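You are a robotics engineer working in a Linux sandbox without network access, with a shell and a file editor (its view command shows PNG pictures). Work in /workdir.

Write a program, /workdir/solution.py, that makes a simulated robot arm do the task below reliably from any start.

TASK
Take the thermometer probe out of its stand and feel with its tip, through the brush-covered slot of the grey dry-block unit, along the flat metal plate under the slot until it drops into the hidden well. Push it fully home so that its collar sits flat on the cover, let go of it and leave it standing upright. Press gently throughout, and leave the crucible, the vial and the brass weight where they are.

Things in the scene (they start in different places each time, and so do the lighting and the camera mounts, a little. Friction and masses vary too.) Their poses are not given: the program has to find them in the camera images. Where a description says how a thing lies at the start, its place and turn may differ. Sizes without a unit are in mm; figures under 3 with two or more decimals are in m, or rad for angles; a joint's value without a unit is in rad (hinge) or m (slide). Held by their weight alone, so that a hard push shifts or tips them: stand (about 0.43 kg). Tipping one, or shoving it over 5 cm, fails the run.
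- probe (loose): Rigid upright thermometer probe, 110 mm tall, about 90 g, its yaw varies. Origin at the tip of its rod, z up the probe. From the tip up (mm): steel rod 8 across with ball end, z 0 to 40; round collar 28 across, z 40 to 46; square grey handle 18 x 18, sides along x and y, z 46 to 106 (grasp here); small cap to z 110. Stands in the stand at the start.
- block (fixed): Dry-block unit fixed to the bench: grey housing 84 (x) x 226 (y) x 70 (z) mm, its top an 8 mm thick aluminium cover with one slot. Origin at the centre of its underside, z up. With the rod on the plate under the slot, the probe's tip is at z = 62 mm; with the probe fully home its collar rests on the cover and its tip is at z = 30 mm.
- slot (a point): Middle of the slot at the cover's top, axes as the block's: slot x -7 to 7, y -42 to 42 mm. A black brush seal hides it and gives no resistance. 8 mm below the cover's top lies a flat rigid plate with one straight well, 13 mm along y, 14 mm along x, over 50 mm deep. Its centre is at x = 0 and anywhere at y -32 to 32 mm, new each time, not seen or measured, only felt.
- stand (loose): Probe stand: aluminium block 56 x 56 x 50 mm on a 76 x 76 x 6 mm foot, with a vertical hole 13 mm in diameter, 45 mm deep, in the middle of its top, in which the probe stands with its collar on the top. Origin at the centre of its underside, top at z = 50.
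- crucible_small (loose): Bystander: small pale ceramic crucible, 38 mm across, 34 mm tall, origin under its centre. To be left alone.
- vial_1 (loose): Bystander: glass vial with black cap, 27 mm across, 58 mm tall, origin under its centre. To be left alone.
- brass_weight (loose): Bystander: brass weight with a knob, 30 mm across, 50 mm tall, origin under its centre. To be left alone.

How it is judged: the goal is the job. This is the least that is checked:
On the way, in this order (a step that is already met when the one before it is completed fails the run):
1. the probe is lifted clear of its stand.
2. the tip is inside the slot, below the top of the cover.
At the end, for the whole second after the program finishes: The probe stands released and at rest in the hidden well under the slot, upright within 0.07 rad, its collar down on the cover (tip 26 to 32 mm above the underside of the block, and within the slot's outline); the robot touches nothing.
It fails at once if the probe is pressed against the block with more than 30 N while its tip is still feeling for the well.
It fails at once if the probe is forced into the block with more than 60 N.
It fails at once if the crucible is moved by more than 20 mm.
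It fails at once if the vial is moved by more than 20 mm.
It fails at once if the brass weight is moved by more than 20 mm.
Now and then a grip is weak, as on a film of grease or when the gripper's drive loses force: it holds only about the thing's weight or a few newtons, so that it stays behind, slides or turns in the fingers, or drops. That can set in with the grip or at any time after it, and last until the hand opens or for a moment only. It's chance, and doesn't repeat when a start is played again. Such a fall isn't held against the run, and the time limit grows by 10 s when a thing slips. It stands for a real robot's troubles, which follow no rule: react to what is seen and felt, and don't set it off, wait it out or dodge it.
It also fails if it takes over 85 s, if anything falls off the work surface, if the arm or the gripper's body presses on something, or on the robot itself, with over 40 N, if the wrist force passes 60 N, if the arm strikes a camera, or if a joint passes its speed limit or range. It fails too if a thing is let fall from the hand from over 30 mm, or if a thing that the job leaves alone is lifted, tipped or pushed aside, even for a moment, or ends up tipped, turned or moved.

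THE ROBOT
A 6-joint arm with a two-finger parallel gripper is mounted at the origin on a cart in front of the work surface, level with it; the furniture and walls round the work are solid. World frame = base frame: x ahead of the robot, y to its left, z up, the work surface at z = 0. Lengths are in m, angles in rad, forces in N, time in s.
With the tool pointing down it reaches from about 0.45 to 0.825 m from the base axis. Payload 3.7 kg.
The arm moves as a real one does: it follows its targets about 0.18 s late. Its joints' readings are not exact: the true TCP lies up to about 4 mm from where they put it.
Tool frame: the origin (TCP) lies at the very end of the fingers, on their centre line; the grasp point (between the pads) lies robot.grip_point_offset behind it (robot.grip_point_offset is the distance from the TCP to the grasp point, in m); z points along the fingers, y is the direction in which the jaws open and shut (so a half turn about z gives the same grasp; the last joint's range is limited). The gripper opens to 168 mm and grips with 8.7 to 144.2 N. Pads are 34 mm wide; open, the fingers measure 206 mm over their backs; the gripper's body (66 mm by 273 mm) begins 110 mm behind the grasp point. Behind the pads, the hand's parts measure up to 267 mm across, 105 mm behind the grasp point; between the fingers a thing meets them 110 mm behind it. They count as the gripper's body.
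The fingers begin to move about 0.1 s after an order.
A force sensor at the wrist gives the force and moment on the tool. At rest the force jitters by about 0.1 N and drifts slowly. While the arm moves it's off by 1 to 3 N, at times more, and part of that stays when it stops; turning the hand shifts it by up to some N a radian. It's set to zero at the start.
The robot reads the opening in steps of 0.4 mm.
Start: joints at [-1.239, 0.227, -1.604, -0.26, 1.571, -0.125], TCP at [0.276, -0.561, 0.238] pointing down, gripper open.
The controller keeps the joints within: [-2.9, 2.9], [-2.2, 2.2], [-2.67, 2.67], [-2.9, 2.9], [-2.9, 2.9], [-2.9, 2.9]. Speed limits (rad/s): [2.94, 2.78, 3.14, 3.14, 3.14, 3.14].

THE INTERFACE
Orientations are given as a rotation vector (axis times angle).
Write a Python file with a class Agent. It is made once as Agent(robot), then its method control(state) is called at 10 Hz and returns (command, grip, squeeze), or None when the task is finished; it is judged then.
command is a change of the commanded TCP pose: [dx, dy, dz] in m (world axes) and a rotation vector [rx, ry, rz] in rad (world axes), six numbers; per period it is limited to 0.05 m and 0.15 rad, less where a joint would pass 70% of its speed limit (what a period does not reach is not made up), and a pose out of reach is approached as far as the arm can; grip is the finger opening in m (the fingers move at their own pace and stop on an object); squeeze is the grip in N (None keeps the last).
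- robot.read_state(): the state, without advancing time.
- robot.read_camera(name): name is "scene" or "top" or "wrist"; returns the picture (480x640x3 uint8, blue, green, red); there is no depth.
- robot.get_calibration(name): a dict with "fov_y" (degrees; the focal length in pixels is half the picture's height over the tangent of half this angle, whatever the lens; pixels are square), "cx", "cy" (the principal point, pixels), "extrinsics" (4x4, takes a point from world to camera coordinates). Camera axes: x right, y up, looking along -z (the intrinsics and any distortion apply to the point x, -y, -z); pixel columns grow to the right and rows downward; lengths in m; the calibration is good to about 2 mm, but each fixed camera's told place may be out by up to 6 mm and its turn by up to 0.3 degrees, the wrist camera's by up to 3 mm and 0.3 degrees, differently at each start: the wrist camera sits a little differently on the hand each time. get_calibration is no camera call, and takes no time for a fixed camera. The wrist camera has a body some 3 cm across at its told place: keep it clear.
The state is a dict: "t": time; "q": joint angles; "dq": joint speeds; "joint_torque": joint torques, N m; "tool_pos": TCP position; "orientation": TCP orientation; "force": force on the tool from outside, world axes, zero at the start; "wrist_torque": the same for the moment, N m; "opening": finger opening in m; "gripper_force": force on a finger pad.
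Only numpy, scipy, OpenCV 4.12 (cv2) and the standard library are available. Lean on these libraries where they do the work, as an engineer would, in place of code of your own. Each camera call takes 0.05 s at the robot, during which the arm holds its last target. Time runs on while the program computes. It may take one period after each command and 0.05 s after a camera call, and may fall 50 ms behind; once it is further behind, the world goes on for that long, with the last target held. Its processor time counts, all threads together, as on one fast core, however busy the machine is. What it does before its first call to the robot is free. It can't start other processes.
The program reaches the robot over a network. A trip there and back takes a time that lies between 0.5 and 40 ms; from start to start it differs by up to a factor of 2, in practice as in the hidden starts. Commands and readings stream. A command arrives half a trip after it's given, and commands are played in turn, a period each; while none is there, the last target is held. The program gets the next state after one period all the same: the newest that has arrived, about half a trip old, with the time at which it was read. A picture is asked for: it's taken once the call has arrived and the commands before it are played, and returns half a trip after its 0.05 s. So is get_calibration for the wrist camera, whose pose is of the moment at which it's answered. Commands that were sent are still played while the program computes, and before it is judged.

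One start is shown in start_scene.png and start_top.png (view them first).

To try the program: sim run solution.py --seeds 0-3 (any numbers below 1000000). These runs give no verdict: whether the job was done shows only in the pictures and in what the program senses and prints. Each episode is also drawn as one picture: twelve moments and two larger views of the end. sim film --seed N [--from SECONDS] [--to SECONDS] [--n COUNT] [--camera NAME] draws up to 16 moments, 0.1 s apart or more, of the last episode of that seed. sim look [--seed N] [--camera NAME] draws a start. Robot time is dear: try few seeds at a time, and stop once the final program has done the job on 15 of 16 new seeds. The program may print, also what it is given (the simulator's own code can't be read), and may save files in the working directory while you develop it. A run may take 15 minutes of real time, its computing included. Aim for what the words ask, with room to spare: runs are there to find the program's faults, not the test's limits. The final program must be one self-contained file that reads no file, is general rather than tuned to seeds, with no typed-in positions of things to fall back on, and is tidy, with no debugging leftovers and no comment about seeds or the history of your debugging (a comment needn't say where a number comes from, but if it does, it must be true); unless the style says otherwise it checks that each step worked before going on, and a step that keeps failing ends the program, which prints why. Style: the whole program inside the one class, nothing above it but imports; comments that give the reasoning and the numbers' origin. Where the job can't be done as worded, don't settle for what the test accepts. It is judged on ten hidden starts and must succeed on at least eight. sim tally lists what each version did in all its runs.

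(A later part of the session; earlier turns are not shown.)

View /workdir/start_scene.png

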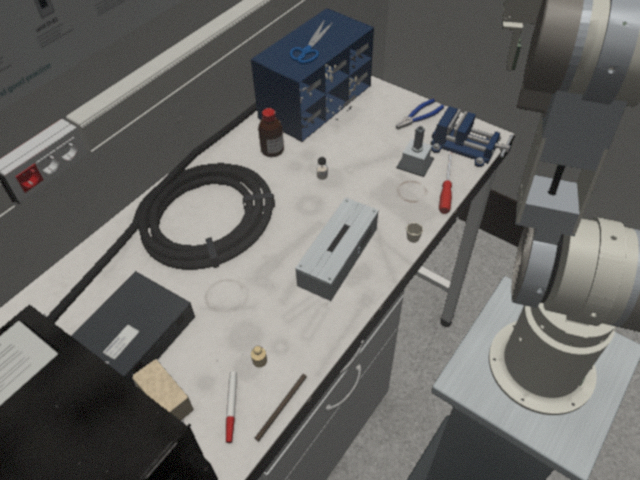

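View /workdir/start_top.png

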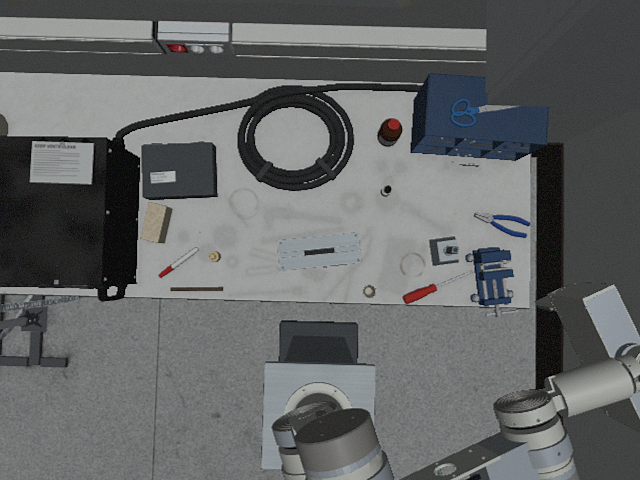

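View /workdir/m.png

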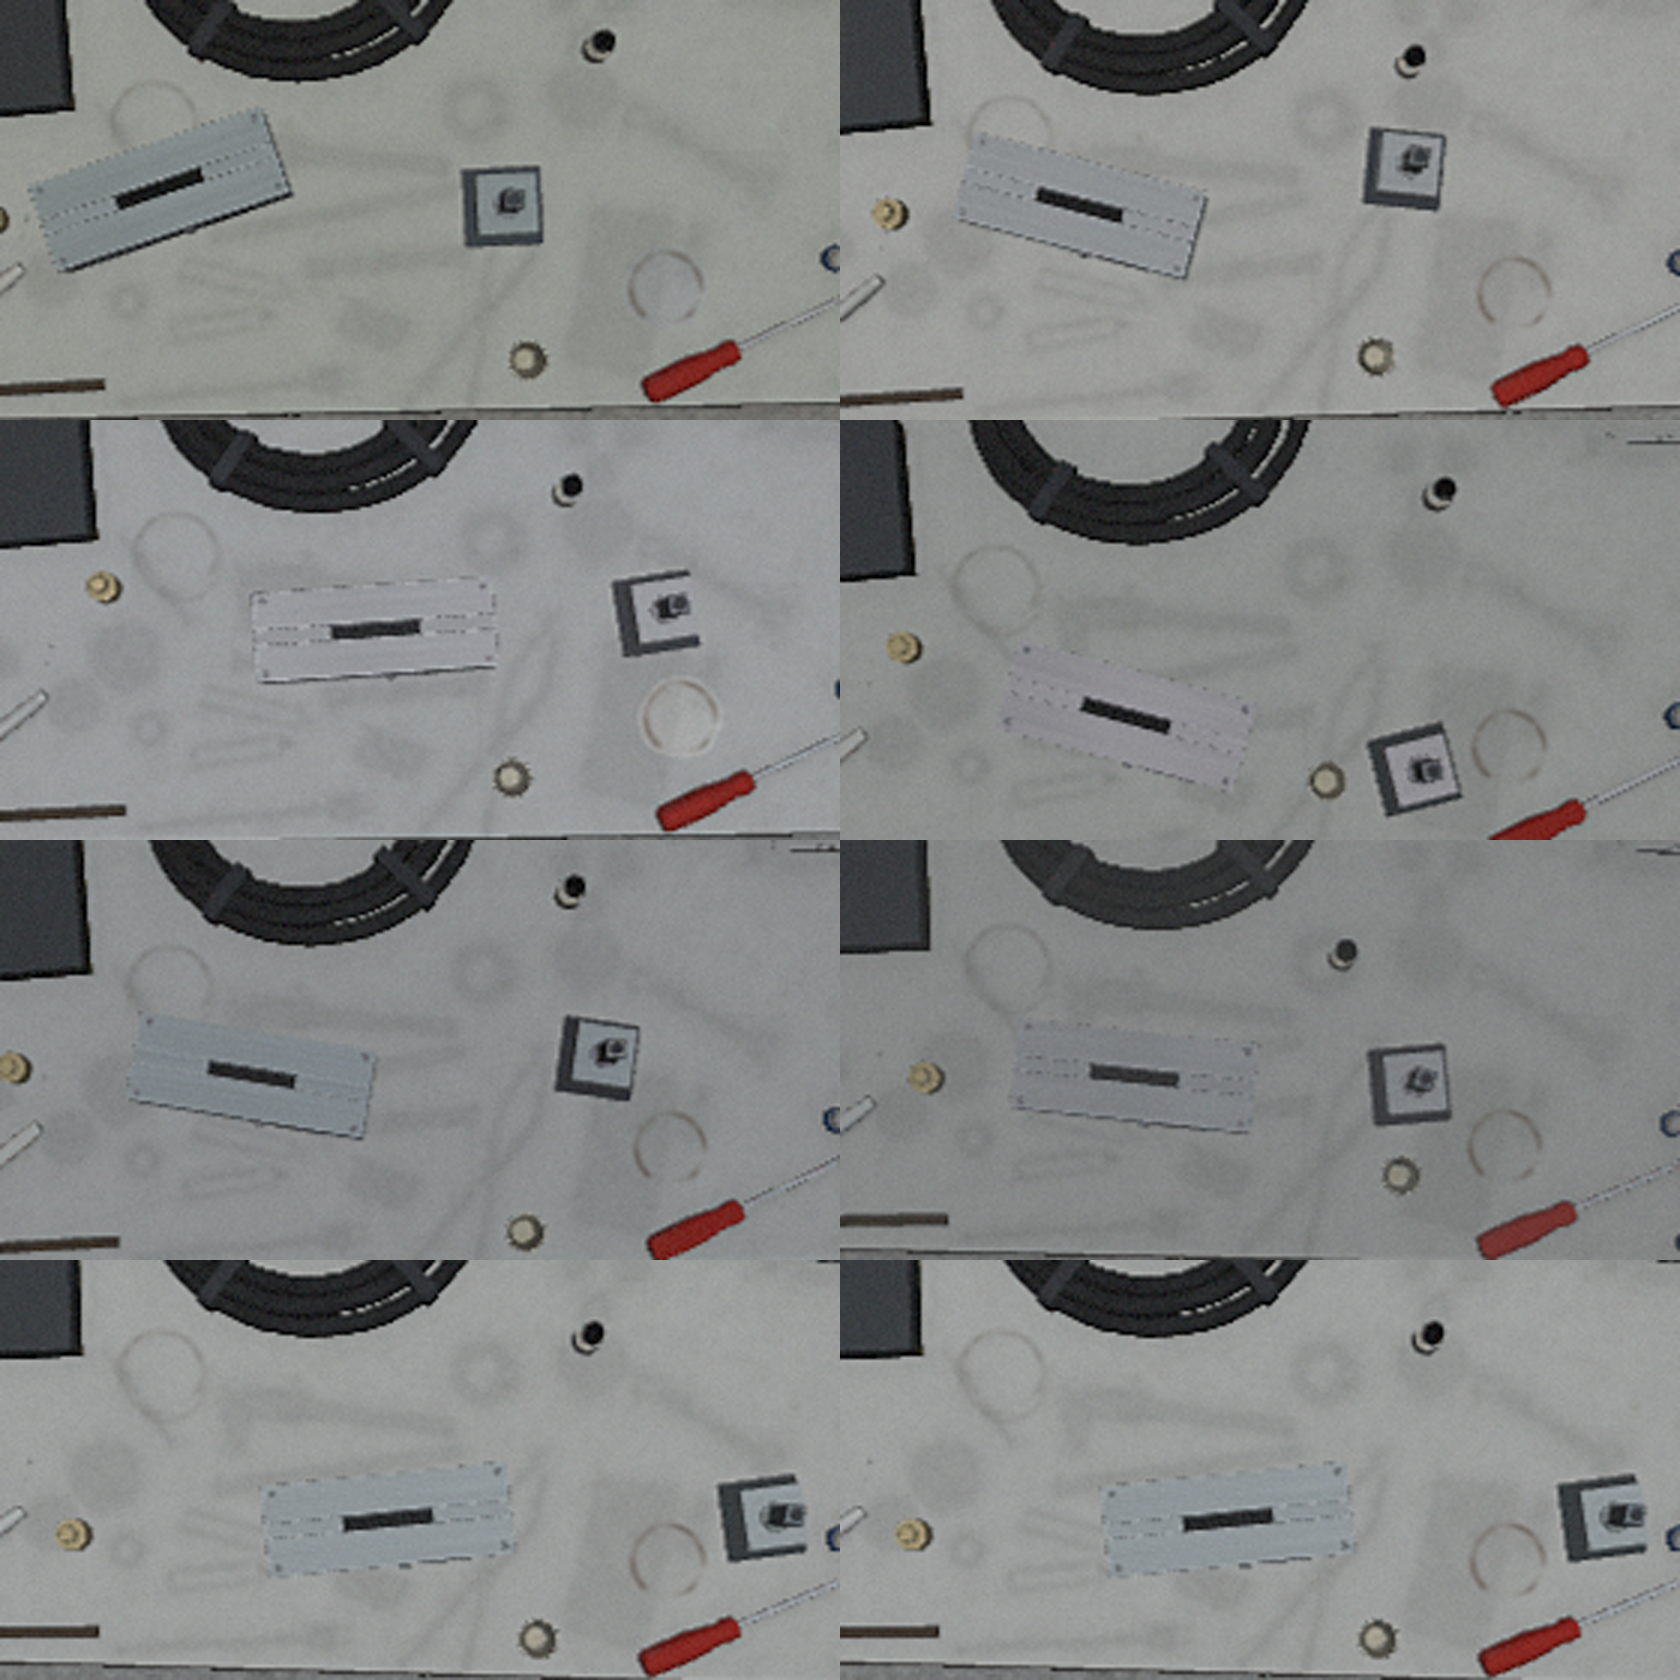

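```bash
cd /workdir; cat > u.py <<'E'
import numpy as np, cv2, pickle, glob
def back(c,uv,z):
    f=240/np.tan(np.radians(c['fov_y']/2)); T=np.linalg.inv(c['extrinsics'])
    d=T[:3,:3]@[(uv[0]-c['cx'])/f,-(uv[1]-c['cy'])/f,-1]
    return T[:3,3]+d*(z-T[2,3])/d[2]
E
python3 -c "
from u import *
D=pickle.load(open(glob.glob('d/p0*')[0],'rb'));c=D['top'][1]
print(back(c,(190+513/3-.33,165+201/3-.33),.12),back(c,(190+117/3-.33,165+202/3-.33),.07),back(c,(190+203/3-.33,165+175/3-.33),.07))"
```

```text
[ 0.51591484 -0.0933941   0.12      ] [0.52489897 0.26595739 0.07      ] [0.5483059  0.18656707 0.07      ]
```

```bash
cd /workdir; cat > p1.py <<'E'
import numpy as np, cv2, pickle, time
from scipy.spatial.transform import Rotation as R
class Agent:
    def __init__(s, r):
        s.r=r; s.st=r.read_state(); s.p=s.st['tool_pos'].copy(); s.R=R.from_rotvec(s.st['orientation'])
        s.g=0.168; s.sq=40; s.D=[]; s.L=[]; s.gen=s.run()
    def control(s,st):
        s.st=st; s.L.append(dict(st,cmd=s.p.copy()))
        try: return next(s.gen)
        except StopIteration:
            pickle.dump((s.D,s.L),open('/workdir/d/p1.pk','wb'))
    def step(s,p,Q=None):
        Q=Q or s.R
        c=np.r_[p-s.p,(Q*s.R.inv()).as_rotvec()]; s.p=np.array(p); s.R=Q
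        return c,s.g,s.sq
    def move(s,p,yaw,v=.25,w=6):
        Q=R.from_euler('z',yaw)*R.from_euler('x',np.pi); p=np.array(p); p0=s.p; R0=s.R; rv=(Q*R0.inv()).as_rotvec()
        n=int(max(3,15*np.linalg.norm(p-p0)/v,15*np.linalg.norm(rv)/1.0))
        for i in range(1,n+1):
            a=(1-np.cos(np.pi*i/n))/2
            yield s.step(p0+a*(p-p0),R.from_rotvec(a*rv)*R0)
        for i in range(w): yield s.step(s.p)
        print(s.st['t'],(s.st['tool_pos']-p).round(4),s.st['force'].round(2),s.st['q'].round(2))
    def snap(s,cam='wrist'):
        s.D.append((s.r.read_camera(cam),s.r.get_calibration(cam),s.st))
    def run(s):
        s.g=.07
        yield from s.move([.42,-.45,.25],0,w=0)
        yield from s.move([.536-.09,.226,.15],0); s.snap()
        yield from s.move([.536-.04,.226,.12],.286); s.snap()
        yield from s.move([.536-.04,.226,.16],.286,w=0)
        yield from s.move([.516-.09,-.093,.16],0); s.snap()
        yield from s.move([.516-.03,-.093,.135],0); s.snap()
        yield from s.move([.516,-.093,.135],0); s.snap(); s.snap('scene')
        yield from s.move([.516,-.093,.08],0); s.snap()
        s.g=0.0
        yield from s.move([.516,-.093,.135],0,w=0) if False else []
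        s.g=.07
        yield from s.move([.516,-.093,.16],0)
        s.g=0
        yield from s.move([.536+.025,.226+.008,.16],.286);s.snap()
        yield from s.move([.536+.025,.226+.008,.08],.286)
        f0=s.st['force'][2]
        while s.st['force'][2]-f0<3 and s.p[2]>.06: yield s.step(s.p-[0,0,.0003])
        for i in range(10): yield s.step(s.p)
        for i in range(10): yield s.step(s.p+[0,0,.0002])
        yield from s.move(s.p+[0,0,.03],.286)
E
sim run p1.py --seeds 1; python3 -c "
from u import *
D,L=pickle.load(open('d/p1.pk','rb'))
I=[d[0] for d in D]
cv2.imwrite('m.png',np.vstack([np.hstack(I[k:k+2]) for k in (0,2,4,6)]))
for l in L[-65:]: print(round(l['t'],2),(l['cmd']*1000).round(2),(l['tool_pos']*1000).round(2),l['force'].round(2),l['opening'])
"
```

View /workdir/m.png

```text
seed 1: ran (26.35 s)
  peaks (forces smoothed over 0.04 s; joint_speed as a share of its limit): {'wrist_N': 21.76, 'joint_speed': 0.34}
  printed:
    1.6 [-0.005  -0.004   0.0007] [ 0.84  3.3  -0.96] [-0.96  0.19 -1.62 -0.23  1.57 -0.91]
    6.3 [ 0.0001 -0.0004  0.0006] [ 0.28  1.81 -0.15] [ 0.31 -0.02 -2.18 -0.59  1.57  0.31]
    7.375 [ 0.0002 -0.      0.0016] [0.21 2.09 0.07] [ 0.28  0.17 -2.09 -0.68  1.57 -0.  ]
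    7.7417 [-0.0009 -0.0006 -0.0241] [-0.06  1.04  0.73] [ 0.28  0.14 -2.06 -0.62  1.57 -0.  ]
    10.2417 [0.0002 0.0002 0.0006] [0.79 1.7  0.05] [-0.39 -0.26 -2.34 -0.51  1.57 -0.4 ]
    11.2083 [ 0.0003 -0.0006  0.0022] [0.67 1.74 0.15] [-0.35 -0.01 -2.22 -0.64  1.57 -0.35]
    12.175 [ 0.0001 -0.0002  0.0008] [ 0.67  1.51 -0.02] [-0.33  0.08 -2.13 -0.64  1.57 -0.33]
    13.2083 [ 0.0008 -0.0005  0.0021] [0.54 1.44 0.62] [-0.33  0.21 -2.2  -0.84  1.57 -0.33]
    14.275 [-0.0004  0.0001 -0.001 ] [0.89 2.03 0.1 ] [-0.33  0.03 -2.09 -0.55  1.57 -0.33]
    16.775 [ 0.0002 -0.0005  0.0007] [0.49 1.97 0.01] [ 0.27  0.27 -1.81 -0.51  1.57 -0.02]
    17.8417 [ 0.0007 -0.      0.0021] [0.48 2.82 0.05] [ 0.27  0.41 -1.91 -0.75  1.57 -0.02]
    25.0417 [-0.0001 -0.0002  0.0002] [0.84 2.06 0.29] [ 0.27  0.37 -1.89 -0.7   1.57 -0.02]
seed 1 drawn, picture: /workdir/pics/film_2_1.png
1 run
18.64 [561.  234.   77.6] [561.07 233.81  78.66] [0.7  1.93 0.32] 0.000374
18.74 [561.  234.   77.3] [561.06 233.81  78.35] [0.59 1.94 0.13] 0.000374
18.84 [561. 234.  77.] [561.06 233.81  78.04] [0.62 2.11 0.09] 0.000374
18.94 [561.  234.   76.7] [561.07 233.81  77.74] [0.74 1.63 0.15] 0.000374
19.04 [561.  234.   76.4] [561.06 233.81  77.44] [ 0.71  1.57 -0.03] 0.000374
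19.14 [561.  234.   76.1] [561.07 233.81  77.14] [0.74 1.52 0.13] 0.000374
19.24 [561.  234.   75.8] [561.06 233.81  76.84] [0.85 1.92 0.28] 0.000374
19.34 [561.  234.   75.5] [561.06 233.81  76.54] [ 0.81  1.97 -0.09] 0.000374
19.44 [561.  234.   75.2] [561.06 233.81  76.24] [ 0.96  1.89 -0.11] 0.000374
19.54 [561.  234.   74.9] [561.06 233.81  75.94] [ 0.72  1.45 -0.03] 0.000374
19.64 [561.  234.   74.6] [561.06 233.81  75.64] [0.53 1.62 0.22] 0.000374
19.74 [561.  234.   74.3] [561.06 233.81  75.34] [0.35 1.67 0.11] 0.000374
19.84 [561. 234.  74.] [561.06 233.81  75.04] [0.49 1.61 0.03] 0.000374
19.94 [561.  234.   73.7] [561.06 233.81  74.74] [ 0.57  1.83 -0.07] 0.000374
20.04 [561.  234.   73.4] [561.06 233.81  74.44] [0.27 1.85 0.09] 0.000374
20.14 [561.  234.   73.1] [561.06 233.81  74.14] [ 0.32  2.01 -0.01] 0.000374
20.24 [561.  234.   72.8] [561.06 233.81  73.84] [ 0.37  1.96 -0.14] 0.000374
20.34 [561.  234.   72.5] [561.06 233.81  73.54] [ 0.56  2.17 -0.26] 0.000374
20.44 [561.  234.   72.2] [561.07 233.81  73.24] [ 0.83  2.29 -0.37] 0.000374
20.54 [561.  234.   71.9] [561.06 233.81  72.94] [0.8  2.11 0.14] 0.000374
20.64 [561.  234.   71.6] [561.06 233.81  72.64] [0.63 1.9  0.05] 0.000374
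20.74 [561.  234.   71.3] [561.06 233.81  72.34] [0.49 1.74 0.36] 0.000374
20.84 [561. 234.  71.] [561.06 233.81  72.04] [0.54 1.64 0.3 ] 0.000374
20.94 [561.  234.   70.7] [561.06 233.81  71.74] [ 0.5   1.88 -0.03] 0.000374
21.04 [561.  234.   70.4] [561.06 233.81  71.44] [0.4  1.85 0.31] 0.000374
21.14 [561.  234.   70.1] [561.06 233.81  71.14] [ 0.62  1.71 -0.14] 0.000374
21.24 [561.  234.   69.8] [561.06 233.81  70.84] [0.95 1.76 0.06] 0.000374
21.34 [561.  234.   69.5] [561.07 233.81  70.54] [ 0.62  2.11 -0.04] 0.000374
21.44 [561.  234.   69.2] [561.06 233.81  70.24] [0.56 1.96 0.15] 0.000374
21.54 [561.  234.   68.9] [561.06 233.81  69.94] [0.7  2.24 0.21] 0.000374
21.64 [561.  234.   68.6] [561.06 233.81  69.64] [0.83 2.26 0.41] 0.000374
21.74 [561.  234.   68.3] [561.06 233.81  69.34] [0.37 2.08 0.25] 0.000374
21.84 [561. 234.  68.] [561.06 233.81  69.04] [0.66 2.42 0.39] 0.000374
21.94 [561.  234.   67.7] [561.06 233.81  68.74] [0.53 2.08 0.19] 0.000374
22.04 [561.  234.   67.4] [561.07 233.81  68.44] [0.7  2.19 0.02] 0.000374
22.14 [561.  234.   67.1] [561.11 233.82  68.23] [-5.82  0.09  8.9 ] 0.000374
22.24 [561.  234.   67.1] [561.12 233.83  68.21] [-10.56  -1.69  14.38] 0.000374
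22.34 [561.  234.   67.1] [561.13 233.83  68.21] [-11.91  -2.07  15.82] 0.000374
22.44 [561.  234.   67.1] [561.13 233.83  68.2 ] [-12.41  -2.29  16.42] 0.000374
22.54 [561.  234.   67.1] [561.13 233.83  68.21] [-12.72  -2.2   16.76] 0.000374
22.64 [561.  234.   67.1] [561.13 233.83  68.2 ] [-12.86  -2.38  16.7 ] 0.000374
22.74 [561.  234.   67.1] [561.13 233.83  68.2 ] [-12.83  -2.52  16.62] 0.000374
22.84 [561.  234.   67.1] [561.13 233.83  68.2 ] [-12.84  -2.31  16.83] 0.000374
22.94 [561.  234.   67.1] [561.13 233.83  68.2 ] [-12.73  -2.19  16.61] 0.000374
23.04 [561.  234.   67.1] [561.13 233.83  68.2 ] [-12.87  -2.33  16.61] 0.000374
23.14 [561.  234.   67.1] [561.13 233.83  68.2 ] [-12.82  -2.21  16.84] 0.000374
23.24 [561.  234.   67.3] [561.13 233.83  68.2 ] [-12.82  -2.42  16.75] 0.000374
23.34 [561.  234.   67.5] [561.13 233.83  68.2 ] [-12.87  -2.34  16.6 ] 0.000374
23.44 [561.  234.   67.7] [561.13 233.83  68.21] [-12.68  -2.38  16.47] 0.000374
23.54 [561.  234.   67.9] [561.13 233.83  68.2 ] [-12.74  -2.26  16.78] 0.000374
23.64 [561.  234.   68.1] [561.13 233.83  68.2 ] [-11.52  -1.98  16.9 ] 0.000374
23.74 [561.  234.   68.3] [561.11 233.82  68.22] [-6.67 -0.45 12.01] 0.000374
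23.84 [561.  234.   68.5] [561.08 233.81  68.25] [-1.7   1.09  7.2 ] 0.000374
23.94 [561.  234.   68.7] [561.04 233.81  68.28] [2.72 2.68 2.99] 0.000374
24.04 [561.  234.   68.9] [560.78 233.73  68.27] [2.73 2.96 2.06] 0.000374
24.14 [561.  234.   69.1] [560.38 233.62  68.29] [0.38 2.41 0.02] 0.000374
24.24 [561.  234.   76.6] [560.19 233.57  68.65] [ 0.67  2.07 -0.19] 0.000374
24.34 [561.  234.   91.6] [559.65 233.42  71.66] [ 1.05  0.8  -1.64] 0.000374
24.44 [561.  234.   99.1] [560.   233.52  81.34] [ 0.74  1.92 -0.81] 0.000374
24.54 [561.  234.   99.1] [562.16 234.11  94.31] [1.36 1.62 0.54] 0.000374
24.64 [561.  234.   99.1] [562.98 234.33 100.81] [1.09 2.38 1.38] 0.000374
24.74 [561.  234.   99.1] [561.69 233.98 100.32] [ 0.92  2.5  -0.41] 0.000374
24.84 [561.  234.   99.1] [560.95 233.78  99.42] [ 0.45  2.12 -0.04] 0.000374
24.94 [561.  234.   99.1] [560.79 233.73  99.14] [ 0.85  2.09 -0.07] 0.000374
25.04 [561.  234.   99.1] [560.9  233.76  99.26] [0.84 2.06 0.29] 0.000374
```

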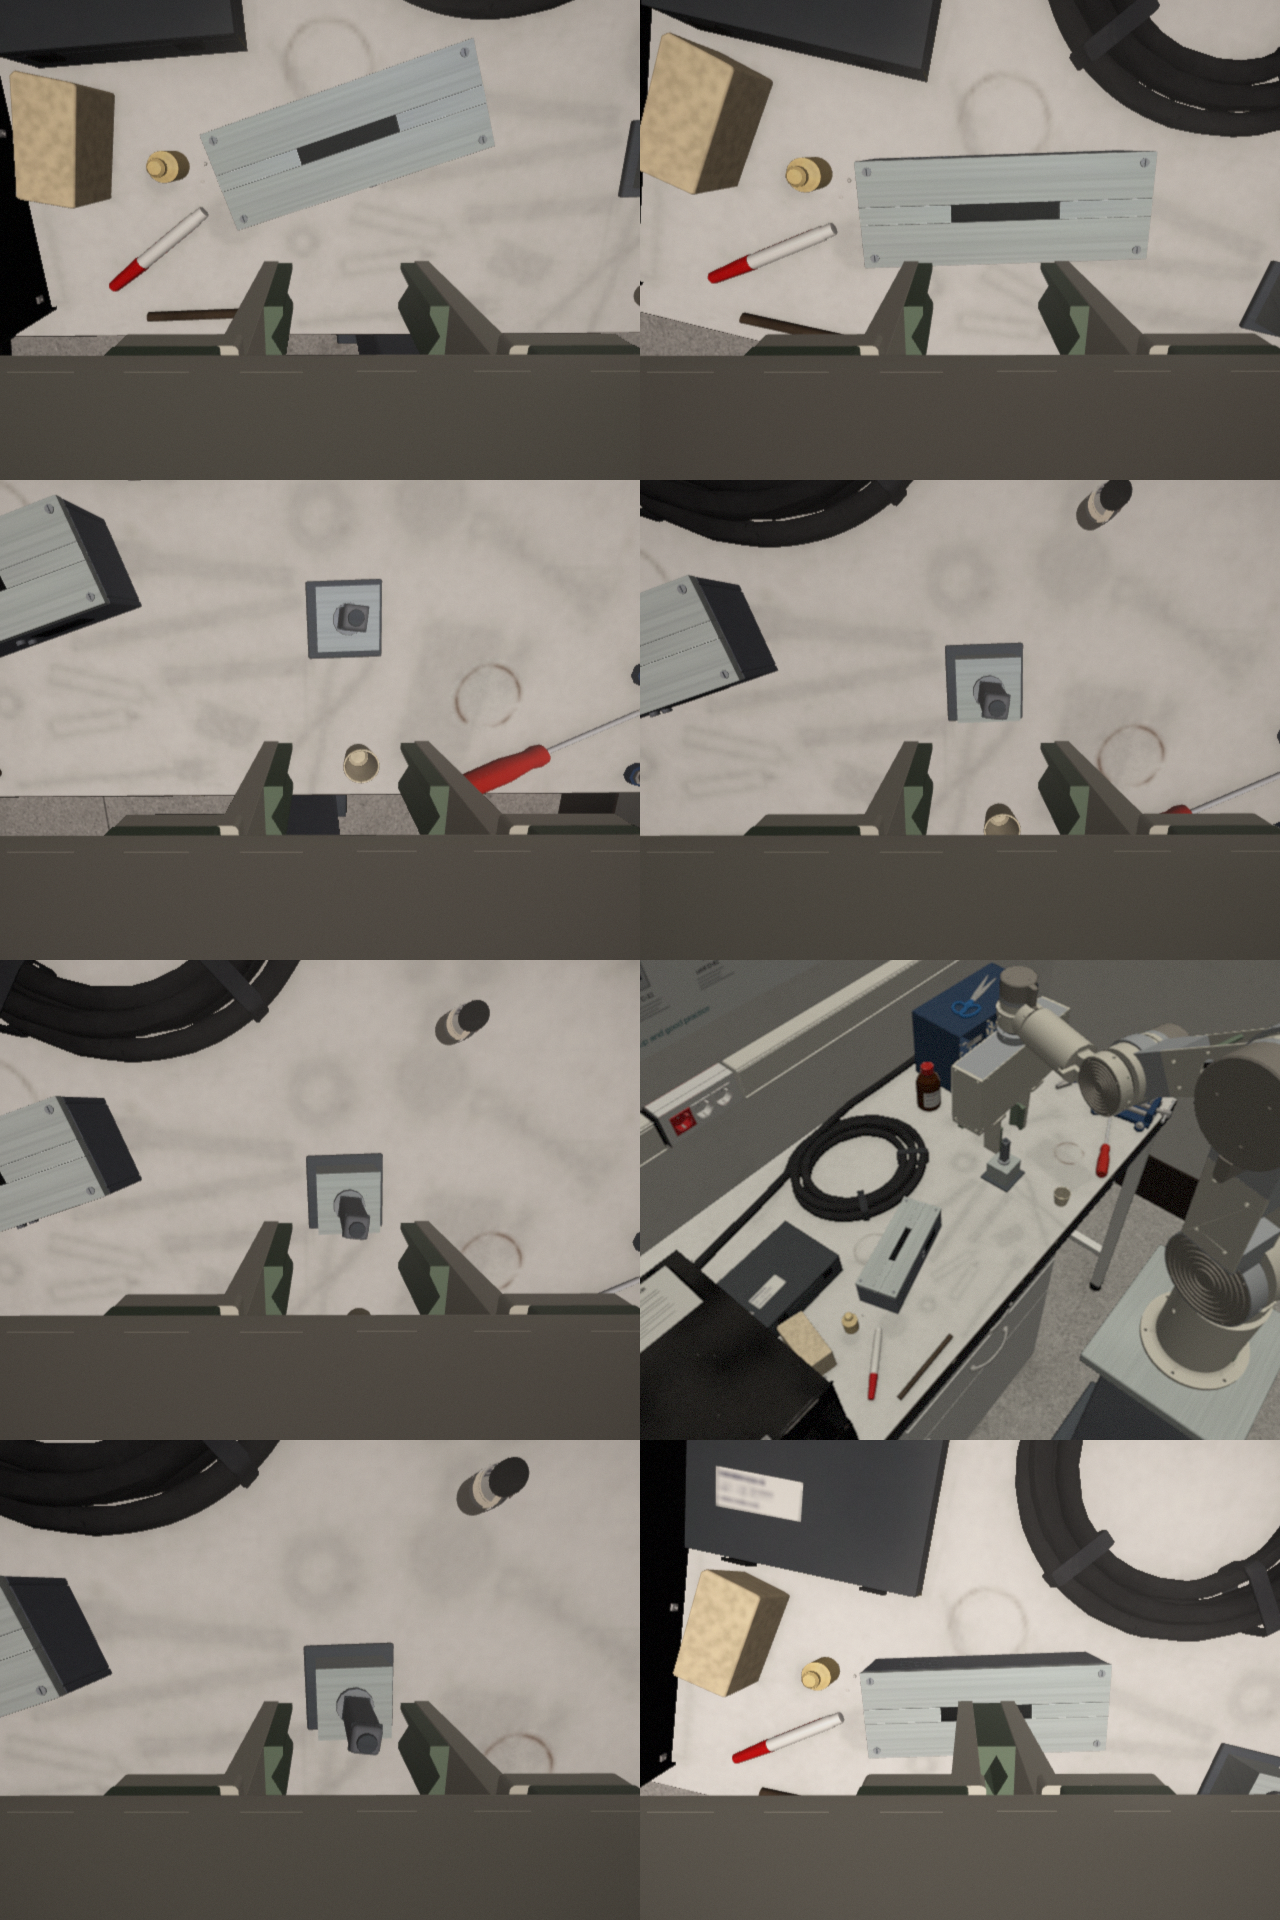

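```bash
cd /workdir; python3 -c "
from u import *
D,L=pickle.load(open('d/p1.pk','rb'))
def z(i,x,y,w=160,h=140): return cv2.resize(D[i][0][y:y+h,x:x+w],(800,700),interpolation=cv2.INTER_CUBIC)
cv2.imwrite('m.png',np.vstack([np.hstack([z(2,265,70),z(3,265,140)]),np.hstack([z(6,250,190,200,175),z(7,270,230)])]))
from scipy.spatial.transform import Rotation as R
for im,c,st in D:
  T=np.eye(4);T[:3,:3]=R.from_rotvec(st['orientation']).as_matrix();T[:3,3]=st['tool_pos']
  print((np.linalg.inv(T)@np.linalg.inv(c['extrinsics']))[:3].round(4).tolist())
"
```

View /workdir/m.png

```text
[[0.0001, 0.9649, 0.2625, 0.0901], [1.0, 0.0, -0.0006, -0.0196], [-0.0005, 0.2625, -0.9649, -0.2199]]
[[0.0, 0.965, 0.2623, 0.0902], [1.0, 0.0001, -0.0005, -0.0194], [-0.0005, 0.2623, -0.965, -0.2199]]
[[-0.0002, 0.9649, 0.2625, 0.0901], [1.0, 0.0004, -0.0004, -0.0194], [-0.0005, 0.2625, -0.9649, -0.2198]]
[[0.0001, 0.9648, 0.2629, 0.0903], [1.0, -0.0, -0.0003, -0.0196], [-0.0003, 0.2629, -0.9648, -0.2196]]
[[-0.0, 0.965, 0.2623, 0.0902], [1.0, 0.0002, -0.0005, -0.0195], [-0.0005, 0.2623, -0.965, -0.22]]
[[-0.7754, 0.4872, -0.4017, -0.4862], [0.6314, 0.6014, -0.4895, -0.7598], [0.0031, -0.6332, -0.7739, -0.9118]]
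[[0.0001, 0.9649, 0.2626, 0.0901], [1.0, 0.0, -0.0005, -0.0196], [-0.0004, 0.2626, -0.9649, -0.2197]]
[[0.0002, 0.9649, 0.2625, 0.0902], [1.0, -0.0001, -0.0006, -0.0197], [-0.0005, 0.2625, -0.9649, -0.2198]]
```

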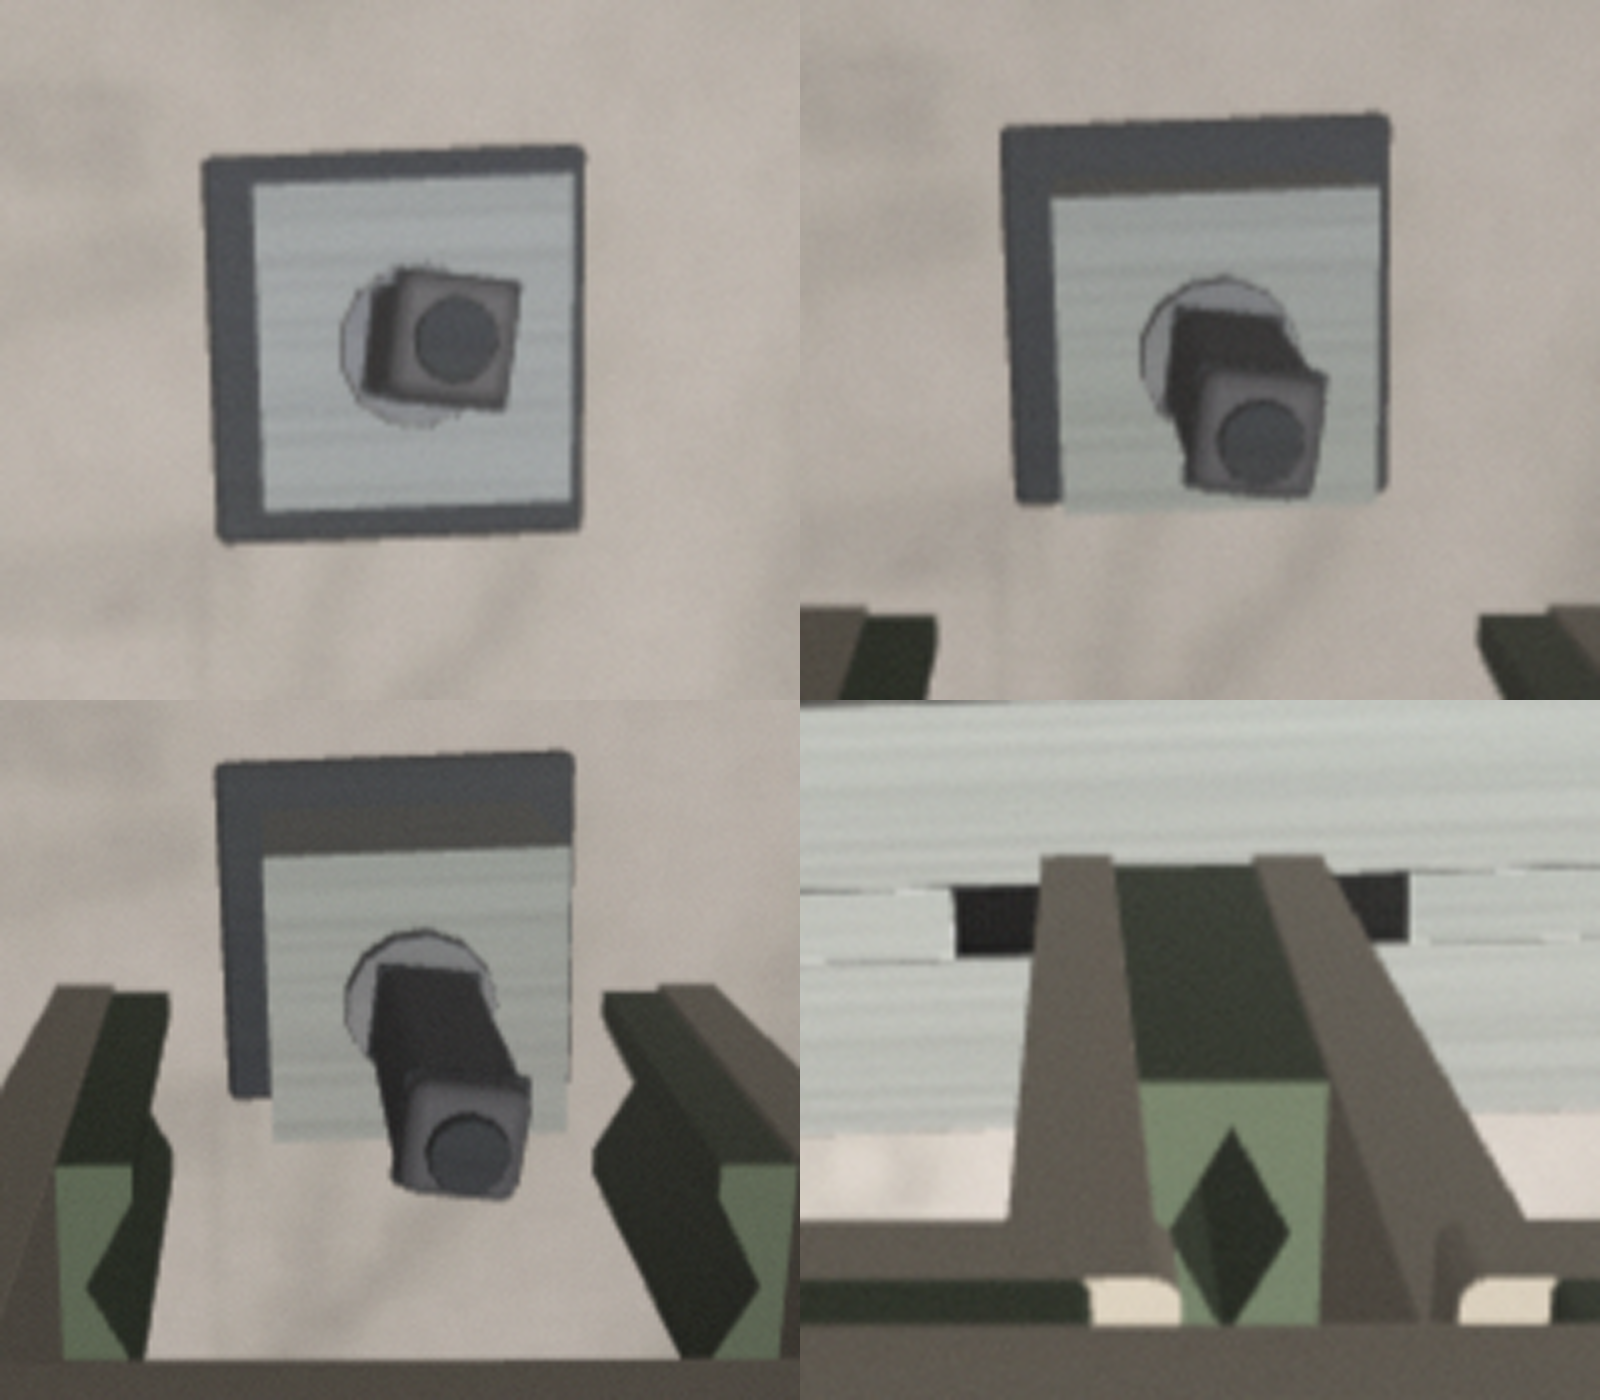

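```bash
cd /workdir; cat > v.py <<'E'
import numpy as np, cv2
from scipy.optimize import least_squares
from scipy.ndimage import map_coordinates
from scipy.spatial.transform import Rotation as R
def view(img,c):
    f=240/np.tan(np.radians(c['fov_y']/2))
    K=np.array([[f,0,c['cx']],[0,f,c['cy']],[0,0,1]])
    return dict(grey=cv2.cvtColor(img,cv2.COLOR_BGR2GRAY).astype(np.float32),img=img,P=K@np.diag([1,-1,-1])@c['extrinsics'][:3],eye=np.linalg.inv(c['extrinsics'])[:3,3])
def proj(v,X):
    h=X@v['P'][:,:3].T+v['P'][:,3]; return h[...,:2]/h[...,2:]
def box(a,b,z0,z1): return np.array([[x*a/2,y*b/2,z] for z in (z0,z1) for x,y in((1,1),(-1,1),(-1,-1),(1,-1))])
def cyl(d,z0,z1): 
    a=np.linspace(0,2*np.pi,16,endpoint=False); return np.array([[d/2*np.cos(t),d/2*np.sin(t),z] for z in (z0,z1) for t in a])
def place(X,p): return R.from_rotvec(p[3:]).apply(X)+p[:3]
STAND=[(box(.076,.076,0,.05*0+.006),70),(box(.056,.056,.006,.05),70),(box(.056,.056,.05,.05),160),(box(.018,.018,.056,.116),60)]
SLOT=[(box(.014,.084,.07,.07),30)]
def search(v,parts,half,yaws,cell=.2):
    best=[]
    for x in np.arange(.35,.85,cell):
      for y in np.arange(-.5,.5,cell):
        c=np.array([x+cell/2,y+cell/2,0])
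        area=proj(v,box(cell,cell,.05,.05)+c); lo=area.min(0); hi=area.max(0)
        o=proj(v,c+[0,0,.05])
        for yaw in yaws:
            t=np.full((2*half+1,)*2,160,np.uint8)
            for X,g in parts:
                uv=proj(v,place(X,np.r_[c,0,0,yaw]))-o+half
                cv2.fillConvexPoly(t,cv2.convexHull(np.int32(uv*16)),g,cv2.LINE_AA,4)
            a=np.maximum(np.int32(lo)-half,0); b=np.int32(hi)+half+1
            roi=v['grey'][a[1]:b[1],a[0]:b[0]]
            if min(roi.shape)<=2*half: continue
            _,s,_,l=cv2.minMaxLoc(cv2.matchTemplate(roi,np.float32(t),cv2.TM_CCOEFF_NORMED))
            best.append((s,a+l+half,yaw))
    best.sort(key=lambda b:-b[0]); b=best[0]
    return b,next(k for k in best if np.linalg.norm(k[1]-b[1])>15)
if __name__=='__main__':
    import pickle,glob,time
    D=pickle.load(open(glob.glob('d/p0*')[0],'rb'));c=D['top'][1]
    for f in [f'pics/look_{i}.png' for i in range(1,7)]+['start_top.png']:
        v=view(cv2.imread(f),c); t=time.time()
        print(search(v,STAND,17,np.arange(0,np.pi/2,.13)));print('   ',search(v,SLOT,20,np.arange(-np.pi/2,np.pi/2,.1)),time.time()-t)
E
python3 v.py
```

```text
((0.7029378414154053, array([358, 233]), np.float64(0.0)), (0.48550787568092346, array([235, 216]), np.float64(0.39)))
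    ((0.8693771362304688, array([166, 231]), np.float64(1.429203673205106)), (0.8191379904747009, array([208, 117]), np.float64(0.22920367320510504))) 0.11427426338195801
((0.7079108357429504, array([381, 218]), np.float64(1.4300000000000002)), (0.4702661335468292, array([271, 220]), np.float64(1.3)))
    ((0.9079300761222839, array([173, 236]), np.float64(1.429203673205106)), (0.8264964818954468, array([187, 131]), np.float64(0.22920367320510504))) 0.1147918701171875
((0.7863567471504211, array([412, 228]), np.float64(0.13)), (0.4865165650844574, array([474,  85]), np.float64(1.56)))
    ((0.8996195197105408, array([174, 236]), np.float64(1.329203673205106)), (0.8280986547470093, array([184, 130]), np.float64(0.22920367320510504))) 0.11600446701049805
((0.8187878131866455, array([384, 281]), np.float64(0.26)), (0.4659753143787384, array([430,  95]), np.float64(0.0)))
    ((0.8867335915565491, array([166, 249]), np.float64(1.429203673205106)), (0.8709697127342224, array([286, 263]), np.float64(-0.2707963267948954))) 0.1162567138671875
((0.6790633797645569, array([392, 236]), np.float64(1.4300000000000002)), (0.4479920268058777, array([500, 271]), np.float64(0.39)))
    ((0.8931193947792053, array([173, 238]), np.float64(1.329203673205106)), (0.8280022144317627, array([192, 133]), np.float64(0.22920367320510504))) 0.11800861358642578
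((0.7001345753669739, array([382, 246]), np.float64(0.13)), (0.4444451928138733, array([498, 274]), np.float64(0.39)))
    ((0.9215844869613647, array([171, 230]), np.float64(1.329203673205106)), (0.8231625556945801, array([288, 243]), np.float64(-0.17079632679489531))) 0.1222069263458252
((0.8290470838546753, array([448, 250]), np.float64(0.13)), (0.43902140855789185, array([157, 153]), np.float64(1.4300000000000002)))
    ((0.9064692258834839, array([167, 225]), np.float64(1.329203673205106)), (0.8614285588264465, array([319, 251]), np.float64(0.12920367320510495))) 0.11974740028381348
```

```bash
cd /workdir; cat >> v.py <<'E'
def sample(v,X):
    uv=proj(v,X); return map_coordinates(v['grey'],[uv[...,1],uv[...,0]],order=1,mode='nearest')
def slot(v):
    H=v['P']@np.array([[.001,0,.35],[0,.001,-.5],[0,0,.07],[0,0,1]])
    flat=cv2.warpPerspective(v['grey'],H,(500,1000),flags=cv2.INTER_LINEAR|cv2.WARP_INVERSE_MAP)
    flat=cv2.GaussianBlur(flat,(0,0),1.5)
    light=cv2.morphologyEx(flat,cv2.MORPH_CLOSE,np.ones((31,31)))
    out=[]
    for c in cv2.findContours(np.uint8(flat<.65*light),cv2.RETR_LIST,cv2.CHAIN_APPROX_NONE)[0]:
        (x,y),(a,b),ang=cv2.minAreaRect(c)
        if a>b: a,b,ang=b,a,ang+90
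        if not(9<a<21 and 74<b<94): continue
        p=np.array([.35+x/1e3,-.5+y/1e3,0,0,0,np.radians((ang+90)%180-90)])
        g=np.array([[x,y,.07] for x in (-.032,-.018,.018,.032) for y in np.linspace(-.095,.095,12)])
        s=sample(v,place(g,p)); out.append((np.std(s)/np.mean(s),a,b,p.round(4)))
    return sorted(out,key=lambda o:o[0])
def refine(v,pose,edges,free,reaches=(6,3,2)):
    pose=np.array(pose,float)
    for reach in reaches:
        X,T=edges(pose)
        uv=proj(v,place(X,pose)); d=proj(v,place(X+1e-4*T,pose))-uv
        n=d/np.linalg.norm(d,axis=1,keepdims=True)
        s=np.arange(-reach-1,reach+1.01,.25)
        pts=uv[:,None]+s[None,:,None]*n[:,None]
E
python3 - <<'E'
import sys; sys.path.insert(0,'/workdir')
import os; os.chdir('/workdir')
from v import *
import pickle,glob
D=pickle.load(open(glob.glob('d/p0*')[0],'rb'));c=D['top'][1]
for f in [f'pics/look_{i}.png' for i in range(1,7)]+['start_top.png']:
    print(slot(view(cv2.imread(f),c)))
D,L=pickle.load(open('d/p1.pk','rb'))
for i in (0,1,5): print(slot(view(*D[i][:2])))
E
```

```text
[(np.float32(0.017383609), 14.618833541870117, 84.13606262207031, array([0.5367, 0.2272, 0.    , 0.    , 0.    , 0.3163]))]
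[(np.float32(0.010457427), 14.010777473449707, 82.41634368896484, array([ 0.5202,  0.1535,  0.    ,  0.    ,  0.    , -0.2783]))]
[(np.float32(0.015549529), 14.03356647491455, 81.63756561279297, array([0.5134, 0.0285, 0.    , 0.    , 0.    , 0.054 ]))]
[(np.float32(0.016263248), 14.319997787475586, 83.76000213623047, array([ 0.436 ,  0.1124,  0.    ,  0.    ,  0.    , -0.2838]))]
[(np.float32(0.01411215), 13.348138809204102, 81.03224182128906, array([ 0.4927,  0.143 ,  0.    ,  0.    ,  0.    , -0.1816])), (np.float32(0.7266591), 14.930057525634766, 75.17564392089844, array([0.842 , 0.0965, 0.    , 0.    , 0.    , 0.0169]))]
[(np.float32(0.016679494), 13.271717071533203, 81.24275207519531, array([ 0.4908,  0.1036,  0.    ,  0.    ,  0.    , -0.1244]))]
[(np.float32(0.009302399), 14.40255355834961, 82.84748077392578, array([0.4672, 0.0181, 0.    , 0.    , 0.    , 0.0788]))]
[(np.float32(0.015236443), 13.914020538330078, 82.85167694091797, array([0.5378, 0.2216, 0.    , 0.    , 0.    , 0.3218])), (np.float32(0.4496155), 10.532526016235352, 82.30358123779297, array([0.3831, 0.362 , 0.    , 0.    , 0.    , 0.0416]))]
[(np.float32(0.01619165), 14.23024845123291, 83.16788482666016, array([0.5378, 0.2211, 0.    , 0.    , 0.    , 0.3218]))]
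[(np.float32(0.015152419), 14.011255264282227, 82.24221801757812, array([0.542 , 0.224 , 0.    , 0.    , 0.    , 0.3136]))]
```

```bash
cd /workdir; cat > solution.py <<'E'
import cv2
import numpy as np
from scipy.ndimage import map_coordinates
from scipy.optimize import least_squares
from scipy.spatial.transform import Rotation


class Agent:
    DT = 0.1
    COVER_Z, PLATE_Z = 0.070, 0.062
    BENCH = (0.35, -0.5, 0.85, 0.5)
    DOWN = Rotation.from_euler("x", np.pi)
    UP = np.array([0.0, 0.0, 1.0])

    class Failure(Exception):
        pass

    def __init__(self, robot):
        self.robot = robot
        self.handle = self.box(0.018, 0.018, 0.046, 0.106)
        self.state = robot.read_state()
        self.pos = np.array(self.state["tool_pos"])
        self.rot = Rotation.from_rotvec(self.state["orientation"])
        self.grip, self.squeeze = 0.06, 60.0
        self.script = self.job()

    def control(self, state):
        self.state = state
        try:
            return next(self.script, None)
        except self.Failure as why:
            print(f"Stopped at {state['t']:.1f} s: {why}")
            return None

    def step(self, pos, rot=None):
        rot = self.rot if rot is None else rot
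        command = np.r_[pos - self.pos, (rot * self.rot.inv()).as_rotvec()]
        self.pos, self.rot = np.array(pos), rot
        return command, self.grip, self.squeeze

    def hold(self, periods):
        for _ in range(periods):
            yield self.step(self.pos)

    def move(self, pos, rot=None, speed=0.3, settle=4):
        start, start_rot = self.pos, self.rot
        turn = np.zeros(3) if rot is None else (rot * start_rot.inv()).as_rotvec()
        way = np.linalg.norm(pos - start)
        seconds = max(1.57 * way / speed, 1.57 * np.linalg.norm(turn) / 1.1, np.sqrt(4.93 * way / 0.7), 0.3)
        count = int(np.ceil(seconds / self.DT))
        for share in (1 - np.cos(np.pi * np.arange(1, count + 1) / count)) / 2:
            yield self.step(start + share * (pos - start), Rotation.from_rotvec(share * turn) * start_rot)
        yield from self.hold(settle)

    def down(self, yaw):
        return Rotation.from_euler("z", yaw) * self.DOWN

    @staticmethod
    def box(width, length, bottom, top):
        return np.array([[x * width / 2, y * length / 2, z] for z in (bottom, top) for x in (-1, 1) for y in (-1, 1)])

    @staticmethod
    def place(points, pose):
        return Rotation.from_rotvec(pose[3:]).apply(points) + pose[:3]

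    def look(self, name):
        image = self.robot.read_camera(name)
        cal = self.robot.get_calibration(name)
        f = image.shape[0] / 2 / np.tan(np.radians(cal["fov_y"]) / 2)
        intrinsics = np.array([[f, 0, cal["cx"]], [0, f, cal["cy"]], [0, 0, 1]])
        return {"grey": cv2.cvtColor(image, cv2.COLOR_BGR2GRAY).astype(np.float32), "image": image,
                "P": intrinsics @ np.diag([1, -1, -1]) @ np.asarray(cal["extrinsics"])[:3]}

    @staticmethod
    def project(view, points):
        h = points @ view["P"][:, :3].T + view["P"][:, 3]
        return h[..., :2] / h[..., 2:]

    @staticmethod
    def unproject(view, pixel, z):
        h = np.linalg.solve(view["P"] @ [[1, 0, 0], [0, 1, 0], [0, 0, z], [0, 0, 1]], [*pixel, 1])
        return np.array([h[0] / h[2], h[1] / h[2], z])

    @staticmethod
    def brightness(view, pixels):
        return map_coordinates(view["grey"], [pixels[..., 1], pixels[..., 0]], order=1, mode="nearest")

    def outline(self, view, solid, pose):
        corners = self.project(view, self.place(solid, pose))
        hull = cv2.convexHull(np.float32(corners), returnPoints=False).ravel()
        points, normals = [], []
        for a, b in zip(hull, np.roll(hull, -1)):
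            side = corners[b] - corners[a]
            length = np.linalg.norm(side)
            for share in np.linspace(0, 1, int(length / 2) + 2)[1:-1]:
                points.append(solid[a] + share * (solid[b] - solid[a]))
                normals.append([side[1] / length, -side[0] / length])
        return np.array(points), np.array(normals)

    def fit(self, view, solid, pose, free):
        pose = np.array(pose, float)
        for reach in (4, 2.5, 1.5):
            points, normals = self.outline(view, solid, pose)
            pixels = self.project(view, self.place(points, pose))
            offsets = np.arange(-reach, reach + 0.01, 0.125)
            line = pixels[:, None] + offsets[:, None] * normals[:, None]
            rise = self.brightness(view, line + normals[:, None]) - self.brightness(view, line - normals[:, None])
            edges = pixels + offsets[rise.argmax(1), None] * normals
            weight = np.clip(rise.max(1) / 40, 0, 1)

            def misfit(values):
                pose[free] = values
                return weight * np.sum((self.project(view, self.place(points, pose)) - edges) * normals, 1)

            gaps = misfit(least_squares(misfit, pose[free], loss="soft_l1", f_scale=0.4, x_scale="jac", max_nfev=8).x)
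        return pose, np.mean((np.abs(gaps) < 0.8) & (weight > 0.4))

    def sweep(self, view, solid, poses, reach):
        shifts = np.mgrid[-reach:reach + 1:1.5, -reach:reach + 1:1.5].reshape(2, -1).T
        found = []
        for pose in poses:
            points, normals = self.outline(view, solid, pose)
            pixels = self.project(view, self.place(points, pose))[::2] + shifts[:, None]
            normals = 1.5 * normals[::2]
            score = np.mean(np.clip(self.brightness(view, pixels + normals) - self.brightness(view, pixels - normals), -50, 50), 1)
            middle = self.place(solid, pose).mean(0)
            moved = self.unproject(view, self.project(view, middle) + shifts[score.argmax()], middle[2])
            found.append((score.max(), pose + np.r_[moved - middle, 0, 0, 0]))
        return max(found, key=lambda f: f[0])[1]

    def find_slot(self, view):
        x0, y0, x1, y1 = self.BENCH
        plane = view["P"] @ [[1e-3, 0, x0], [0, 1e-3, y0], [0, 0, self.COVER_Z], [0, 0, 1]]
        size = (round((x1 - x0) * 1e3), round((y1 - y0) * 1e3))
        flat = cv2.warpPerspective(view["grey"], plane, size, flags=cv2.INTER_LINEAR | cv2.WARP_INVERSE_MAP)
        flat = cv2.GaussianBlur(flat, (0, 0), 1.5)
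        dark = flat < 0.65 * cv2.morphologyEx(flat, cv2.MORPH_CLOSE, np.ones((31, 31)))
        cover = np.array([[x, y, 0] for x in (-0.032, -0.018, 0.018, 0.032) for y in np.linspace(-0.095, 0.095, 12)])
        found = []
        for contour in cv2.findContours(np.uint8(dark), cv2.RETR_LIST, cv2.CHAIN_APPROX_NONE)[0]:
            (x, y), (width, length), angle = cv2.minAreaRect(contour)
            if width > length:
                width, length, angle = length, width, angle + 90
            if 9 < width < 21 and 74 < length < 94:
                pose = np.array([x0 + x / 1e3, y0 + y / 1e3, self.COVER_Z, 0, 0, np.radians((angle + 90) % 180 - 90)])
                greys = self.brightness(view, self.project(view, self.place(cover, pose)))
                found.append((np.median(np.abs(greys / np.median(greys) - 1)), pose))
        unevenness, pose = min(found, key=lambda f: f[0], default=(1, None))
        return pose if unevenness < 0.1 else None

    def find_stand(self, view):
        parts = [(self.box(0.076, 0.076, 0, 0.006), 70), (self.box(0.056, 0.056, 0.006, 0.05), 70),
                 (self.box(0.056, 0.056, 0.05, 0.05), 160), (self.handle + 0.01 * self.UP, 60)]
        x0, y0, x1, y1 = self.BENCH
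        cell, found = 0.125, []
        for x, y in np.mgrid[x0 + cell / 2:x1:cell, y0 + cell / 2:y1:cell].reshape(2, -1).T:
            area = self.project(view, self.box(cell, cell, 0.05, 0.05) + [x, y, 0])
            middle = self.project(view, np.array([x, y, 0.05]))
            half = int(np.ptp(area[:, 0]) * 0.048 / cell)
            low, high = np.maximum(np.int32(area.min(0)) - half, 0), np.int32(area.max(0)) + half + 2
            patch = view["grey"][low[1]:high[1], low[0]:high[0]]
            if min(patch.shape) <= 2 * half:
                continue
            for yaw in np.arange(0, np.pi / 2, 0.13):
                drawing = np.full((2 * half + 1,) * 2, 160, np.uint8)
                for solid, grey in parts:
                    corners = self.project(view, self.place(solid, np.array([x, y, 0, 0, 0, yaw]))) - middle + half
                    cv2.fillConvexPoly(drawing, cv2.convexHull(np.int32(corners * 16)), grey, cv2.LINE_AA, 4)
                _, score, _, spot = cv2.minMaxLoc(cv2.matchTemplate(patch, np.float32(drawing), cv2.TM_CCOEFF_NORMED))
                found.append((score, low + spot + half))
        score, pixel = max(found, key=lambda f: f[0])
        print('stand', score)
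        return self.unproject(view, pixel, 0.05) if score > 0.5 else None

    def job(self):
        top = self.look("top")
        slot, stand = self.find_slot(top), self.find_stand(top)
        print(slot, stand)
        yield from self.move(slot[:3] + [-.02, 0, .1], self.down(slot[5]), speed=.4,settle=0)
        yield from self.move(slot[:3] + [0, 0, .056], self.down(slot[5]))
        v = self.look("wrist")
        slot = self.find_slot(v)
        print(slot)
        print(self.fit(v, self.box(.014, .084, 0, 0), slot, [0, 1, 2, 5]))
        slot, q = self.fit(v, self.box(.014, .084, 0, 0), slot, [0, 1, 5])
        print(slot, q)
        yield from self.move(np.r_[stand[:2], .15] - [.06, 0, 0], self.down(0))
        v = self.look("wrist")
        p = self.sweep(v, self.handle, [np.r_[stand[:2], .01, 0, 0, y] for y in np.arange(-.78, .78, .13)], 18)
        p, q = self.fit(v, self.handle, p, [0, 1, 5])
        print(p, q)
        yield from self.move(np.r_[p[:2], .14], self.down(p[5]), settle=0)
        yield from self.move(np.r_[p[:2], .068])
        v = self.look("wrist")
        print(self.fit(v, self.handle, p, [0, 1, 5]))
        print(self.fit(v, self.handle, p, [0, 1, 2, 5]))
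        self.grip = 0
        yield from self.hold(10)
        self.look("wrist")
        yield from self.move(self.pos + .08 * self.UP)
        self.look("wrist")
        along = Rotation.from_rotvec(slot[3:]).apply([0, 1, 0])
        yield from self.move(slot[:3] - .032 * along + .078 * self.UP, self.down(slot[5]))
        self.look("wrist")
        yield from self.move(self.pos - .022 * self.UP, settle=6)
        self.look("wrist")
        f0 = self.state["force"].copy()
        while (self.state["force"] - f0)[2] < 1.5 and self.pos[2] > .11:
            yield self.step(self.pos - .00015 * self.UP)
        lost = 0
        for i in range(90):
            f = self.state["force"] - f0
            if i > 8 and f[2] < 1: break
            yield self.step(self.pos + (.0008 * along if i > 8 else 0) + 1e-5 * (f[2] - 5) * self.UP)
        yield from self.move(self.pos + .003 * along)
        self.look("wrist")
        while (self.state["force"] - f0)[2] < 3 and self.pos[2] > .08:
            yield self.step(self.pos - (.001 if self.pos[2] > .095 else .0002) * self.UP)
        yield from self.hold(5)
        self.look("wrist")
        self.grip = .06
        yield from self.hold(8)
        self.look("wrist")
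        yield from self.move(self.pos + .07 * self.UP)
        self.look("wrist")
E
cat > mk.sh <<'E'
#!/bin/bash
# builds dev.py = solution.py + logging wrapper (+ optional extra)
( cat solution.py; cat <<'P'

import pickle, time
np.set_printoptions(precision=4, suppress=True, linewidth=160)
Base = Agent
class Agent(Base):
    def __init__(s, r):
        s.V=[]; s.L=[]; super().__init__(r)
    def look(s, n):
        v=super().look(n); s.V.append(dict(v,name=n,state=s.state,pos=s.pos,rot=s.rot.as_rotvec())); return v
    def dump(s):
        n=f'/workdir/d/r_{time.time():.0f}.pk'; pickle.dump(([{k:x for k,x in v.items() if k!='grey'} for v in s.V],s.L),open(n,'wb')); print(n)
    def control(s, st):
        g=s.script; names=[]
        while g is not None and hasattr(g,'gi_code'): names.append(g.gi_code.co_name); g=g.gi_yieldfrom
        s.L.append(dict(st,cmd=s.pos.copy(),where='/'.join(names[1:])))
        try: out=super().control(st)
        except Exception:
            s.dump(); raise
        if out is None: s.dump()
        return out
P
[ -n "$1" ] && cat $1 ) > dev.py; true
E
cat >> u.py <<'E'
np.set_printoptions(precision=4, suppress=True, linewidth=160)
def load(k=-1):
    V,L=pickle.load(open(sorted(glob.glob('/workdir/d/r_*.pk'))[k] if isinstance(k,int) else glob.glob(f'/workdir/d/r_*{k}.pk')[0],'rb'))
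    for v in V: v['grey']=cv2.cvtColor(v['image'],cv2.COLOR_BGR2GRAY).astype(np.float32)
    return V,L
def sheet(I,n=4):
    I=list(I); I+=[I[0]*0]*(-len(I)%n)
    cv2.imwrite('/workdir/m.png',np.vstack([np.hstack(I[k:k+n]) for k in range(0,len(I),n)]))
def crop(im,x=275,y=200,w=150,h=160,s=3): return cv2.resize(im[y:y+h,x:x+w],None,fx=s,fy=s,interpolation=cv2.INTER_CUBIC)
def trace(L,a=0,b=999,k=1):
    for l in L[::k]:
        if a<=l['t']<=b: print(f"{l['t']:.2f}",(l['cmd']*1e3).round(2),(l['tool_pos']*1e3).round(2),l['force'].round(1),l['wrist_torque'].round(2),f"{l['opening']*1e3:.1f} {l['gripper_force']:.0f}",l['where'])
E
chmod +x mk.sh; ./mk.sh; sim run dev.py --seeds 2; python3 -c "
from u import *
V,L=load(); sheet([crop(v['image']) for v in V[1:]]); trace(L,11)"
```

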